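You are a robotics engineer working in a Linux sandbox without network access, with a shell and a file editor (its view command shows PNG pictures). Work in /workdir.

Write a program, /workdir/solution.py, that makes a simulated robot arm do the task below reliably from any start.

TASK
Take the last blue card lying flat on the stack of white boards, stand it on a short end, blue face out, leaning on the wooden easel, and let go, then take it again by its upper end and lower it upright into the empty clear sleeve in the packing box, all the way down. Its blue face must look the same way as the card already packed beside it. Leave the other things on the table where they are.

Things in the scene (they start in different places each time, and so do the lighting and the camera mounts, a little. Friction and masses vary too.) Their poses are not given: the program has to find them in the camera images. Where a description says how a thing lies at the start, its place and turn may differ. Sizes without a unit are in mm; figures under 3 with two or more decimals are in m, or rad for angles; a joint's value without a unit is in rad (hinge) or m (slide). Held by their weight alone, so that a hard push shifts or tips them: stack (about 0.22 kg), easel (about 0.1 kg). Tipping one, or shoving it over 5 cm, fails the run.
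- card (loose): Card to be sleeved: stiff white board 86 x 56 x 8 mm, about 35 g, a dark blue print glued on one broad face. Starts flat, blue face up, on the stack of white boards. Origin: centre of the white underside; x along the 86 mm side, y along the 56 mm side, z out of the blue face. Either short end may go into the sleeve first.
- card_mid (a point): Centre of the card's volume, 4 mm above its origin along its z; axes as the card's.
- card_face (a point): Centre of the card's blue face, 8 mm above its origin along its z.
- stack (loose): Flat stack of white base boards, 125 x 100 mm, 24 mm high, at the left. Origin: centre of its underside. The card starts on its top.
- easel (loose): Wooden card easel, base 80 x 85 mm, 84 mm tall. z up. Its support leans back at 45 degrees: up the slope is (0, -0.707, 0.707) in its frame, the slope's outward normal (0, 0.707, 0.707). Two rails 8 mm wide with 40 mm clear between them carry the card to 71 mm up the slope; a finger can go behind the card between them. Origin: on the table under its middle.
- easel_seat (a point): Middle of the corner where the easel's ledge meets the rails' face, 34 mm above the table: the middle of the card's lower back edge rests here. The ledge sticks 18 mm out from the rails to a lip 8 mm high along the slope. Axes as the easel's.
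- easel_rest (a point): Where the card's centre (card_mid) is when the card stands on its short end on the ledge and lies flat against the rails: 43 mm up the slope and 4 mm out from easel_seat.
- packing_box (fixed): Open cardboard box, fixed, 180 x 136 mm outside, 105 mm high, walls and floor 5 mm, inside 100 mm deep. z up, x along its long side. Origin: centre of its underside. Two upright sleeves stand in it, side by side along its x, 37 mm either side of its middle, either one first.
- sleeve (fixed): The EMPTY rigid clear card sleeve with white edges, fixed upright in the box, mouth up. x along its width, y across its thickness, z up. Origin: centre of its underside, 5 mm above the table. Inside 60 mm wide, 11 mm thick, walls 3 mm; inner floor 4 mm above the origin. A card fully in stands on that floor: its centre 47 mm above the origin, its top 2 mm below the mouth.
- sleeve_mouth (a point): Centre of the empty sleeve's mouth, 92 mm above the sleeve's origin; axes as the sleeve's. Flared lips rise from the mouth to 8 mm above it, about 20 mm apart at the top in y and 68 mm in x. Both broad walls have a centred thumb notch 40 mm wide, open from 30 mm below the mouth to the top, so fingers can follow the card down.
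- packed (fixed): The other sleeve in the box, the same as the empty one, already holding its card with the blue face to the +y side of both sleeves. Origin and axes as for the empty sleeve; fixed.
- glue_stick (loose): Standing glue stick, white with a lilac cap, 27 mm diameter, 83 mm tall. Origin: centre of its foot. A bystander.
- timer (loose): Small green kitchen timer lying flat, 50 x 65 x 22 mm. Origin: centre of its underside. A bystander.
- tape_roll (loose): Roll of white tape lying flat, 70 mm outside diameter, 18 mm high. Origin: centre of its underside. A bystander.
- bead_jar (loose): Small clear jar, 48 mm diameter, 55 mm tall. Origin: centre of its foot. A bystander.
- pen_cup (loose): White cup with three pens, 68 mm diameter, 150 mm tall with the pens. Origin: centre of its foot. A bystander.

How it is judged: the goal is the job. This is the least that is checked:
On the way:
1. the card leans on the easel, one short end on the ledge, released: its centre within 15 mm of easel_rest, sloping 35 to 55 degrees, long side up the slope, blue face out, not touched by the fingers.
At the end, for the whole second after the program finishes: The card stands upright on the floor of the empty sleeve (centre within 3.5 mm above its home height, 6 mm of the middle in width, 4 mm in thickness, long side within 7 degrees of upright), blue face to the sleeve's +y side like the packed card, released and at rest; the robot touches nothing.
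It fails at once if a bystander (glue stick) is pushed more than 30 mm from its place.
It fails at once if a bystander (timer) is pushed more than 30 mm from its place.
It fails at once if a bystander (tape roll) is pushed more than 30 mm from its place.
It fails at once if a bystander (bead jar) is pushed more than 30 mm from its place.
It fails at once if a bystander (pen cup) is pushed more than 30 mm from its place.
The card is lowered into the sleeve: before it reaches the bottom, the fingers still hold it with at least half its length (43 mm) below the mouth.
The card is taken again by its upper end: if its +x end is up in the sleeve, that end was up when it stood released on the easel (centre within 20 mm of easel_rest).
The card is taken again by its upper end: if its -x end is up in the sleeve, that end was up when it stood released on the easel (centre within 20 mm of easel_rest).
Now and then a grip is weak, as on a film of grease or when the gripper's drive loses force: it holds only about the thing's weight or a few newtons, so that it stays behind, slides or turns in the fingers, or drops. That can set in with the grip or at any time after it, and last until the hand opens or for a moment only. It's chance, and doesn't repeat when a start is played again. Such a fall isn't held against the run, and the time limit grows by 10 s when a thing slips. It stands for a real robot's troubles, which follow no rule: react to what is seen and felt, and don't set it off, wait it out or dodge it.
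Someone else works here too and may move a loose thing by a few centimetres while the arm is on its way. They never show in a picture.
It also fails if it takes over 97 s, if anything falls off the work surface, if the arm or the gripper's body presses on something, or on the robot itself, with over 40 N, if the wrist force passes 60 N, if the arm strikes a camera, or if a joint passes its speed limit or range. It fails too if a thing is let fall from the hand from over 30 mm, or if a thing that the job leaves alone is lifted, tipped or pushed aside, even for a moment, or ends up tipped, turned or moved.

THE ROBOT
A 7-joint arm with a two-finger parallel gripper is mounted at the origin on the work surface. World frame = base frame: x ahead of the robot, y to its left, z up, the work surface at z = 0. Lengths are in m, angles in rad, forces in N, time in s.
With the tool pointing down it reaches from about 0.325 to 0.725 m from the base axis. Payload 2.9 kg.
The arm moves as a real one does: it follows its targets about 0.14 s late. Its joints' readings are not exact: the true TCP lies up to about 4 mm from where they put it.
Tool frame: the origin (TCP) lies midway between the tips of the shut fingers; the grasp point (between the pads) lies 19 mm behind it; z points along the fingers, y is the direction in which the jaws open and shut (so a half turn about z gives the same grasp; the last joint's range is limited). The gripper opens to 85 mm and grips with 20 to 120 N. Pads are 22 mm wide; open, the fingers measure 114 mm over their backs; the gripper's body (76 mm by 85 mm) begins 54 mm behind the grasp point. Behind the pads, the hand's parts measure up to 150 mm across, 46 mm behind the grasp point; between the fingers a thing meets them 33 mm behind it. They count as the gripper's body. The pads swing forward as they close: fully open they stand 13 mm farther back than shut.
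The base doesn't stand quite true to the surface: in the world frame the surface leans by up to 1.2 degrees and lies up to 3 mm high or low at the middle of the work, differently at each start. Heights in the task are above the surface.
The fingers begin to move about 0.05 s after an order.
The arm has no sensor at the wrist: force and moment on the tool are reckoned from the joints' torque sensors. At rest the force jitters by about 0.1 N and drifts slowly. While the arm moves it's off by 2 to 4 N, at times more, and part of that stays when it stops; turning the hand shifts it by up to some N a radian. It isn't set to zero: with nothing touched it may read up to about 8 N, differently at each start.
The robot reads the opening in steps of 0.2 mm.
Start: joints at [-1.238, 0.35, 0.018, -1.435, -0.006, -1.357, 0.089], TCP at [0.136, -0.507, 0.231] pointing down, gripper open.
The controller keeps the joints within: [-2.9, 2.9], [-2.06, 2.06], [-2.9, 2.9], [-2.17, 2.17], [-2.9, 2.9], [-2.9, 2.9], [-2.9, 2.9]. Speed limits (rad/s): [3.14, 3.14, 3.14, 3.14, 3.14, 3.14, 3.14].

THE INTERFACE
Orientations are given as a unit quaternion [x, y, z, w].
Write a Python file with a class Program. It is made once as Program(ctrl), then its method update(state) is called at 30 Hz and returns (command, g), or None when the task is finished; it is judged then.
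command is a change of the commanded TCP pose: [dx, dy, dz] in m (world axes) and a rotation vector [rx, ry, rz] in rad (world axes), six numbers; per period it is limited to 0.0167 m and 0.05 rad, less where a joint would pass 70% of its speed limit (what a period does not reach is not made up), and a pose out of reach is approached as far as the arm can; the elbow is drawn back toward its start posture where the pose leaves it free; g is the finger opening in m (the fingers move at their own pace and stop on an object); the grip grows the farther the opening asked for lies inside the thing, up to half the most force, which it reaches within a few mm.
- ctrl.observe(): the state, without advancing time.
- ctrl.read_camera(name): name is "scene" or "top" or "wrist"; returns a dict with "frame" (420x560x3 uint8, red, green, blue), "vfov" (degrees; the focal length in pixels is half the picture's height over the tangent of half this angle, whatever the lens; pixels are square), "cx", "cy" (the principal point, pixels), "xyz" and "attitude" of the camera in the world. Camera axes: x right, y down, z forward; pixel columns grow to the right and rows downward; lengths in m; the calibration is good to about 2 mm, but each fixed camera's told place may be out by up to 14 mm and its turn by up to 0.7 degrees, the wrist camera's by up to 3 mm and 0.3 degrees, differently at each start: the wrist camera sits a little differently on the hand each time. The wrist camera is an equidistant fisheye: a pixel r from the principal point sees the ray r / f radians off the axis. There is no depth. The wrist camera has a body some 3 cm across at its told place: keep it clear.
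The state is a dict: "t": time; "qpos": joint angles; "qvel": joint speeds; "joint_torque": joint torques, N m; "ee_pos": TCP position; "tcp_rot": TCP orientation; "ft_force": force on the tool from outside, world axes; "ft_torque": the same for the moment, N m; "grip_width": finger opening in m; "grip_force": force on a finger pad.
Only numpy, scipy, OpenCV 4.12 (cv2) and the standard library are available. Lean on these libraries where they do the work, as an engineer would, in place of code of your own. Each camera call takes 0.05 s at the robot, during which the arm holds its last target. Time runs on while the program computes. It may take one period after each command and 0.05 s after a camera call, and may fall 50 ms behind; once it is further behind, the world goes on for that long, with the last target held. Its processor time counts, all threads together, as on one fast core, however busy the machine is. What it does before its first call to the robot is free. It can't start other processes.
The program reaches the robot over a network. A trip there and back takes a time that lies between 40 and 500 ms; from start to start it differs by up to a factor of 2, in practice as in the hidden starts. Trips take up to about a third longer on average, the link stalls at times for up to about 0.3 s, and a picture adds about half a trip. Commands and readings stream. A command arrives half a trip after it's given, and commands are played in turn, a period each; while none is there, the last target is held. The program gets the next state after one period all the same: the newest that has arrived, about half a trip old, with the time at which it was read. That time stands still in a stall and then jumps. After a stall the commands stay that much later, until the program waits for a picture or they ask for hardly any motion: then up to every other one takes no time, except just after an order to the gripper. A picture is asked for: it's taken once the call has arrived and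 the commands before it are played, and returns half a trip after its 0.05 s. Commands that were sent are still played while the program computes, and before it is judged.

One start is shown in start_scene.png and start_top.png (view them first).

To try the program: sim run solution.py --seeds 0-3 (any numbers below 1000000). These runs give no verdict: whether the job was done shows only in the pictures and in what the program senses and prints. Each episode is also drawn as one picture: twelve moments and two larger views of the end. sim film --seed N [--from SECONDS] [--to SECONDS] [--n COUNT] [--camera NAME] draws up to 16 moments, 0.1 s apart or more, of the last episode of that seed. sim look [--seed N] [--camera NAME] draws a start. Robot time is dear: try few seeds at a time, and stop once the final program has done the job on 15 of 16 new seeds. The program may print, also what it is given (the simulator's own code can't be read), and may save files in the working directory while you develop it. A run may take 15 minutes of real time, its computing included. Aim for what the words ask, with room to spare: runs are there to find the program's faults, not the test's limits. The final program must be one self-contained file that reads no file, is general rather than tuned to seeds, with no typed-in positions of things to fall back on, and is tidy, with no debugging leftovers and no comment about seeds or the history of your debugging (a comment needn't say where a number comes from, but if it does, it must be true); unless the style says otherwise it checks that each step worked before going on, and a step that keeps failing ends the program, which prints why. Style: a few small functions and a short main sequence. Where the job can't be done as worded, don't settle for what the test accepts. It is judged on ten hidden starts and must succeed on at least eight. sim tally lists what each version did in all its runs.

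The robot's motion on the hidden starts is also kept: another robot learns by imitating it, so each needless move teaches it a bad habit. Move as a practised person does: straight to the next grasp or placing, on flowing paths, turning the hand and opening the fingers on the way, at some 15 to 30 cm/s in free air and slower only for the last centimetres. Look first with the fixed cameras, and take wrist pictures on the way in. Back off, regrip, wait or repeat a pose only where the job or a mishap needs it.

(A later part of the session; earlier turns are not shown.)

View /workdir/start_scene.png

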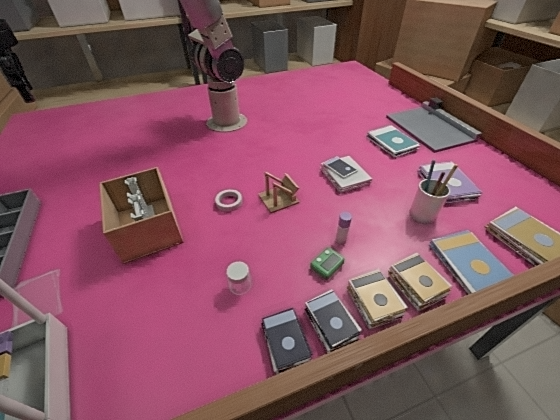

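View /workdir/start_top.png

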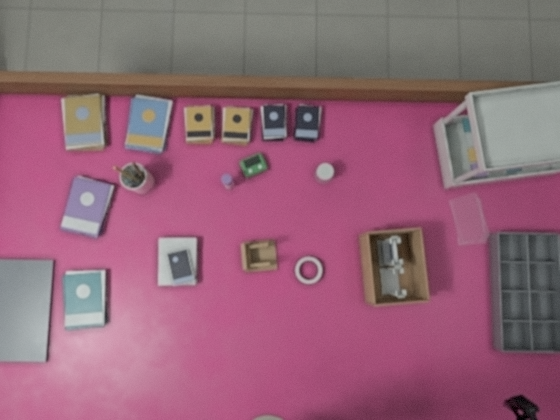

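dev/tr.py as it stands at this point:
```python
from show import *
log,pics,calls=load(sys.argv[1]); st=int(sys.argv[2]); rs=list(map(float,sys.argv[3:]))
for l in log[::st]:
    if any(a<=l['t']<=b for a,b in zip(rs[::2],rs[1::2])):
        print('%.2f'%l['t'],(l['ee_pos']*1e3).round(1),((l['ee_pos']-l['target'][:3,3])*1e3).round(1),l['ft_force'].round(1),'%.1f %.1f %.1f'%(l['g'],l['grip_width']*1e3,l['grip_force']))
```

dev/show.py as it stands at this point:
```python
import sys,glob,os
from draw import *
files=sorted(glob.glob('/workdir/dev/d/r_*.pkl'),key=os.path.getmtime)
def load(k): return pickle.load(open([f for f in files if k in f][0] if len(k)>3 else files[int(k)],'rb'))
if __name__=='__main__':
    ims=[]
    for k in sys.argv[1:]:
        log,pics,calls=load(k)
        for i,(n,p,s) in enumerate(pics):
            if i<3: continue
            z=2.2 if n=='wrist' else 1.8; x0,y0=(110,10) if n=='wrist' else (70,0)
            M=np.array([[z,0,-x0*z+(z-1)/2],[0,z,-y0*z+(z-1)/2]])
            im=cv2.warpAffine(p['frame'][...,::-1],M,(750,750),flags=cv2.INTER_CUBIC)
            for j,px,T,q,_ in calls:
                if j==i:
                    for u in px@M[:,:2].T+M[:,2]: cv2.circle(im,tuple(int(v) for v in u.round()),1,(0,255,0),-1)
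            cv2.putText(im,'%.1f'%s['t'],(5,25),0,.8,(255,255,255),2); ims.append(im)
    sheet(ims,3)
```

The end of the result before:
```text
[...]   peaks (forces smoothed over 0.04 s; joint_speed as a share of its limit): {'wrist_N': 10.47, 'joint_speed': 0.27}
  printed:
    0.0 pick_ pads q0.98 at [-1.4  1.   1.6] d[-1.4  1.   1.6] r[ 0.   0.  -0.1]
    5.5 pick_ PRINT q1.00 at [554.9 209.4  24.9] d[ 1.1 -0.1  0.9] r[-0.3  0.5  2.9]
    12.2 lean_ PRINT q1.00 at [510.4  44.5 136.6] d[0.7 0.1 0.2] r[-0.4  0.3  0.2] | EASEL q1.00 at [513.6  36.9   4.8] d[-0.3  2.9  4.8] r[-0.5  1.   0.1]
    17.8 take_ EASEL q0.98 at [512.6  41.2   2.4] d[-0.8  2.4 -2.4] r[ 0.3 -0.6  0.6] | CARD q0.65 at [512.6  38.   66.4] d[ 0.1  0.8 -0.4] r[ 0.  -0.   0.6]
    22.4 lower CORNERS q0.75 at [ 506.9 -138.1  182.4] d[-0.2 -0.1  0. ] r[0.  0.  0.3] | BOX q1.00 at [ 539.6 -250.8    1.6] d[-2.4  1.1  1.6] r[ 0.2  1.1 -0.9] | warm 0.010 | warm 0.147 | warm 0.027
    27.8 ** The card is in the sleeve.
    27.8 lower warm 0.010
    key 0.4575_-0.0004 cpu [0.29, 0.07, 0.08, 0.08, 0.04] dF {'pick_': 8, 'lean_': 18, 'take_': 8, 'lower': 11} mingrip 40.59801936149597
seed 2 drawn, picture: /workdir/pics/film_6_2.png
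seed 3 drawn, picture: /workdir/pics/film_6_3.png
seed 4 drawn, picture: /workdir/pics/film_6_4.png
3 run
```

```bash
cd /workdir/dev; sed -i 's/z=2.2 if n==.wrist. else 1.8; x0,y0=(110,10) if n==.wrist. else (70,0)/z=1.0; x0,y0=0,0/; s/(750,750)/(560,420)/; s/tuple(int(v) for v in u.round()),1,/tuple(int(v) for v in u.round()),0,/; s/sheet(ims,3)/sheet(ims,5)/' show.py; python3 show.py 0.4527 0.4455 0.4575_-0.0004; python3 tr.py 0.4575_-0.0004 2 7.5 9.6 13.3 16; sim tally | tail -3
```

View /workdir/m.png

```text
7.53 [556.  206.6  38.6] [ 1.1 -2.8 15.6] [-0.7 -0.6 -1.7] 78.0 78.0 0.0
7.60 [557.  206.1  35.6] [ 2.  -3.3 12.7] [-0.8 -0.6 -2.1] 78.0 78.0 0.0
7.67 [557.6 205.9  33.2] [ 2.7 -3.5 10.3] [-0.9 -1.1 -2.6] 78.0 78.0 0.0
7.72 [557.7 206.2  31.3] [ 2.8 -3.2  8.3] [-0.2 -1.  -2.3] 78.0 78.0 0.0
7.81 [557.4 207.8  28.7] [ 2.5 -1.6  5.8] [ 1.  -0.8 -2.3] 78.0 78.0 0.0
7.87 [557.1 208.8  27.1] [ 2.2 -0.6  4.1] [ 1.8 -0.1 -2. ] 78.0 78.0 0.0
7.93 [556.7 209.8  25.6] [1.8 0.4 2.7] [ 1.1  0.6 -1.3] 78.0 78.0 0.0
8.00 [556.1 210.5  24.8] [1.2 1.1 1.8] [ 1.4  0.7 -1.7] 78.0 78.0 0.0
8.05 [555.7 211.1  24.4] [0.7 1.7 1.4] [ 1.4  0.6 -1.8] 78.0 78.0 0.0
8.12 [555.  211.7  24. ] [0.1 2.3 1. ] [ 1.2  0.1 -1.8] 78.0 78.0 0.0
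8.13 [554.9 211.8  23.9] [-0.1  2.4  1. ] [ 1.4  0.3 -2.1] 78.0 78.0 0.0
8.20 [554.2 212.3  23.6] [-0.7  2.9  0.6] [ 1.9  0.8 -2. ] 78.0 78.0 0.0
8.29 [553.5 212.7  23.2] [-1.5  3.2  0.3] [ 1.4  1.3 -1.4] 78.0 78.0 0.0
8.40 [553.6 210.4  22.8] [-1.4  1.  -0.1] [ 1.5  1.4 -1.3] 78.0 78.0 0.0
8.47 [553.5 209.6  22.5] [-1.5  0.2 -0.4] [ 0.9  1.4 -1.5] 78.0 78.0 0.0
8.51 [553.3 209.2  22.4] [-1.6 -0.2 -0.5] [ 1.3  1.5 -1.6] 78.0 78.0 0.0
8.60 [553.  208.7  22. ] [-2.  -0.7 -0.9] [ 1.2  0.7 -1.7] 78.0 78.0 0.0
8.66 [552.7 208.5  21.9] [-2.2 -0.9 -1.1] [ 1.4  0.1 -1.5] 78.0 78.0 0.0
8.72 [552.9 208.4  21.9] [-2.1 -1.  -1.1] [ 1.1  0.3 -1.9] 78.0 78.0 0.0
8.79 [553.5 208.7  22.3] [-1.4 -0.7 -0.6] [ 0.7 -0.4 -1.7] 52.0 78.0 0.0
8.85 [553.9 208.8  22.6] [-1.  -0.6 -0.4] [ 0.4 -1.1 -1.9] 52.0 78.0 0.0
8.92 [554.2 209.   22.7] [-0.7 -0.4 -0.2] [ 0.6 -1.1 -1.2] 52.0 78.0 0.0
9.00 [554.5 209.1  22.9] [-0.5 -0.3 -0. ] [ 0.6 -1.4 -1.6] 52.0 78.0 0.0
9.07 [554.6 209.2  23. ] [-0.4 -0.2  0.1] [ 0.5 -1.5 -1.5] 52.0 78.0 0.0
9.14 [554.7 209.2  23.1] [-0.2 -0.2  0.1] [ 0.7 -1.5 -1.2] 52.0 78.0 0.0
9.19 [554.7 209.3  23.1] [-0.2 -0.1  0.2] [ 0.4 -1.3 -1.2] 52.0 76.5 0.0
9.25 [554.8 209.3  23.1] [-0.1 -0.1  0.2] [ 0.4 -1.2 -0.9] 52.0 68.9 0.0
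9.32 [554.8 209.3  23.1] [-0.1 -0.1  0.2] [ 0.3 -1.3 -1.2] 52.0 59.3 0.0
9.38 [556.3 210.1  24. ] [1.4 0.7 0.5] [ 0.4 -1.4  0.6] 52.0 53.5 63.0
9.44 [556.6 210.2  23.9] [ 1.6  0.8 -1.9] [ 0.4 -0.8  3.3] 52.0 53.3 62.6
9.51 [556.5 210.2  23.9] [ 1.6  0.9 -6.2] [ 1.3 -0.4  2.4] 52.0 53.3 62.4
9.54 [556.5 210.2  23.9] [  1.6   1.1 -12.8] [ 0.6 -0.7  3.3] 52.0 53.3 62.4
13.34 [510.1  40.9 132.8] [-4.9 14.1 38.3] [1.6 3.6 0.5] 52.0 53.3 62.8
13.40 [510.3  40.2 131.6] [-5.  13.2 42.2] [1.4 3.3 0.3] 52.0 53.3 62.8
13.47 [511.2  38.4 128.6] [-4.2 10.9 43.4] [ 1.6  3.6 -0.5] 52.0 53.3 62.8
13.55 [512.3  35.4 123.4] [-3.1  7.3 41.7] [ 1.4  2.4 -1.3] 52.0 53.3 62.8
13.62 [513.   32.7 116.7] [-2.4  3.9 37.7] [ 1.7  2.8 -0.2] 52.0 53.3 62.8
13.68 [513.6  30.4 109.2] [-1.7  0.9 32.4] [ 1.6  4.3 -0.9] 52.0 53.3 62.8
13.72 [513.9  29.3 105.5] [-1.4 -0.9 30.7] [ 1.5  3.6 -1.9] 52.0 53.3 62.8
13.81 [514.7  26.7  96.7] [-0.5 -4.1 23.7] [ 2.8  1.8 -1.8] 52.0 53.3 62.8
13.88 [515.   25.2  90.7] [-0.2 -6.3 19.5] [ 1.4  2.9 -1.7] 52.0 53.3 62.8
13.95 [515.   24.3  86.2] [-0.1 -7.7 16.1] [ 2.2  2.4 -1.4] 52.0 53.3 62.8
14.02 [514.8  23.6  82.6] [-0.3 -8.5 12.6] [ 3.   2.  -0.3] 52.0 53.3 62.8
14.07 [514.5  24.3  80. ] [-0.6 -7.7 10. ] [ 2.7  1.7 -0.2] 52.0 53.3 62.8
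14.14 [514.   26.3  77.2] [-1.1 -5.8  7.3] [ 1.9  1.4 -0.5] 52.0 53.3 62.8
14.19 [513.6  27.7  75.5] [-1.5 -4.4  5.5] [ 2.2  2.2 -1.3] 52.0 53.3 62.8
14.27 [513.1  29.8  73.1] [-2.  -2.3  3.2] [ 1.9  3.1 -2.3] 52.0 53.3 62.8
14.33 [513.5  32.   71.6] [-1.7 -0.   1.6] [ 1.6  2.3 -1.7] 52.0 53.3 62.8
14.40 [513.7  34.2  70.7] [-1.4  2.1  0.7] [ 1.7  2.8 -2.1] 52.0 53.3 62.8
14.48 [514.1  34.8  70.1] [-1.   2.7  0.1] [ 2.6  3.5 -1.9] 52.0 53.3 62.8
14.55 [514.4  33.6  70.2] [-0.7  1.5  0.3] [ 2.2  3.  -1.2] 52.0 53.3 62.8
14.61 [514.6  33.   70.2] [-0.5  1.   0.3] [ 2.3  2.8 -0.8] 78.0 53.3 62.8
14.69 [514.8  32.6  70.2] [-0.4  0.6  0.3] [ 2.2  3.2 -1. ] 78.0 53.3 62.8
14.76 [514.8  32.4  70.2] [-0.3  0.3  0.3] [ 2.2  3.  -0.8] 78.0 53.3 62.8
14.82 [514.9  32.2  70.2] [-0.2  0.2  0.3] [ 2.2  3.  -0.9] 78.0 53.3 62.8
14.88 [514.9  32.2  70.2] [-0.2  0.1  0.3] [ 2.   3.1 -0.8] 78.0 53.3 62.8
14.96 [515.   32.   70.2] [-0.2 -0.   0.3] [ 2.3  2.6 -0.9] 78.0 53.3 62.8
15.03 [515.   31.9  70.2] [-0.2 -0.2  0.3] [ 2.3  2.2 -0.8] 78.0 57.9 0.0
15.09 [515.   31.8  70.3] [-0.1 -0.6  0. ] [ 2.3  1.8 -0.8] 78.0 67.4 0.0
15.16 [515.   31.9  70.3] [-0.1 -2.  -1.4] [ 2.3  2.1 -0.9] 78.0 76.5 0.0
15.20 [515.   31.9  70.3] [ 0.  -4.8 -4.4] [ 2.4  1.9 -0.7] 78.0 77.9 0.0
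15.26 [515.   31.9  70.3] [ 0.2 -9.  -9. ] [ 2.5  2.  -1. ] 78.0 78.0 0.0
15.33 [515.   31.9  70.2] [  0.4 -14.2 -15.1] [ 2.5  1.9 -0.9] 78.0 78.0 0.0
15.38 [515.   31.9  70.2] [  0.8 -19.3 -22.1] [ 2.5  2.1 -0.6] 78.0 78.0 0.0
15.45 [515.   31.9  70.2] [  1.3 -23.7 -29.1] [ 2.4  2.2 -0.5] 78.0 78.0 0.0
15.53 [515.   32.   70.3] [  1.9 -26.9 -35.8] [ 2.5  1.8 -0.8] 78.0 78.0 0.0
15.59 [515.1  32.6  70.7] [  2.6 -28.3 -41.6] [ 2.2  1.7 -0.7] 78.0 78.0 0.0
15.66 [515.6  34.3  71.3] [  3.8 -27.5 -46.3] [ 2.6  1.6 -0.8] 78.0 78.0 0.0
15.72 [515.1  36.1  72.9] [  3.8 -25.7 -49.1] [ 2.3  1.7 -0.5] 78.0 78.0 0.0
15.81 [514.  40.  77.] [  3.3 -21.3 -48.8] [ 0.7  1.  -0.9] 78.0 78.0 0.0
15.88 [513.9  45.6  84.4] [  3.8 -14.7 -44.7] [ 2.2  0.6 -1.1] 78.0 78.0 0.0
15.95 [513.6  52.   91.9] [  4.1  -7.  -40.3] [ 1.7  2.  -2.5] 32.0 78.0 0.0
15.98 [513.2  55.6  95.5] [  4.2  -1.7 -39.4] [ 0.7  2.2 -4.1] 32.0 78.0 0.0
version 3, dev/rec.py: 1 runs, on seeds 1; peak wrist force 31 N, highest fall 0 mm, largest shift of a thing to be left alone 4 mm
version 4, dev/rec.py: 3 runs, on seeds 2-4; peak wrist force 18 N, highest fall 1 mm, largest shift of a thing to be left alone 1 mm
The program as it stands hasn't run.
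```

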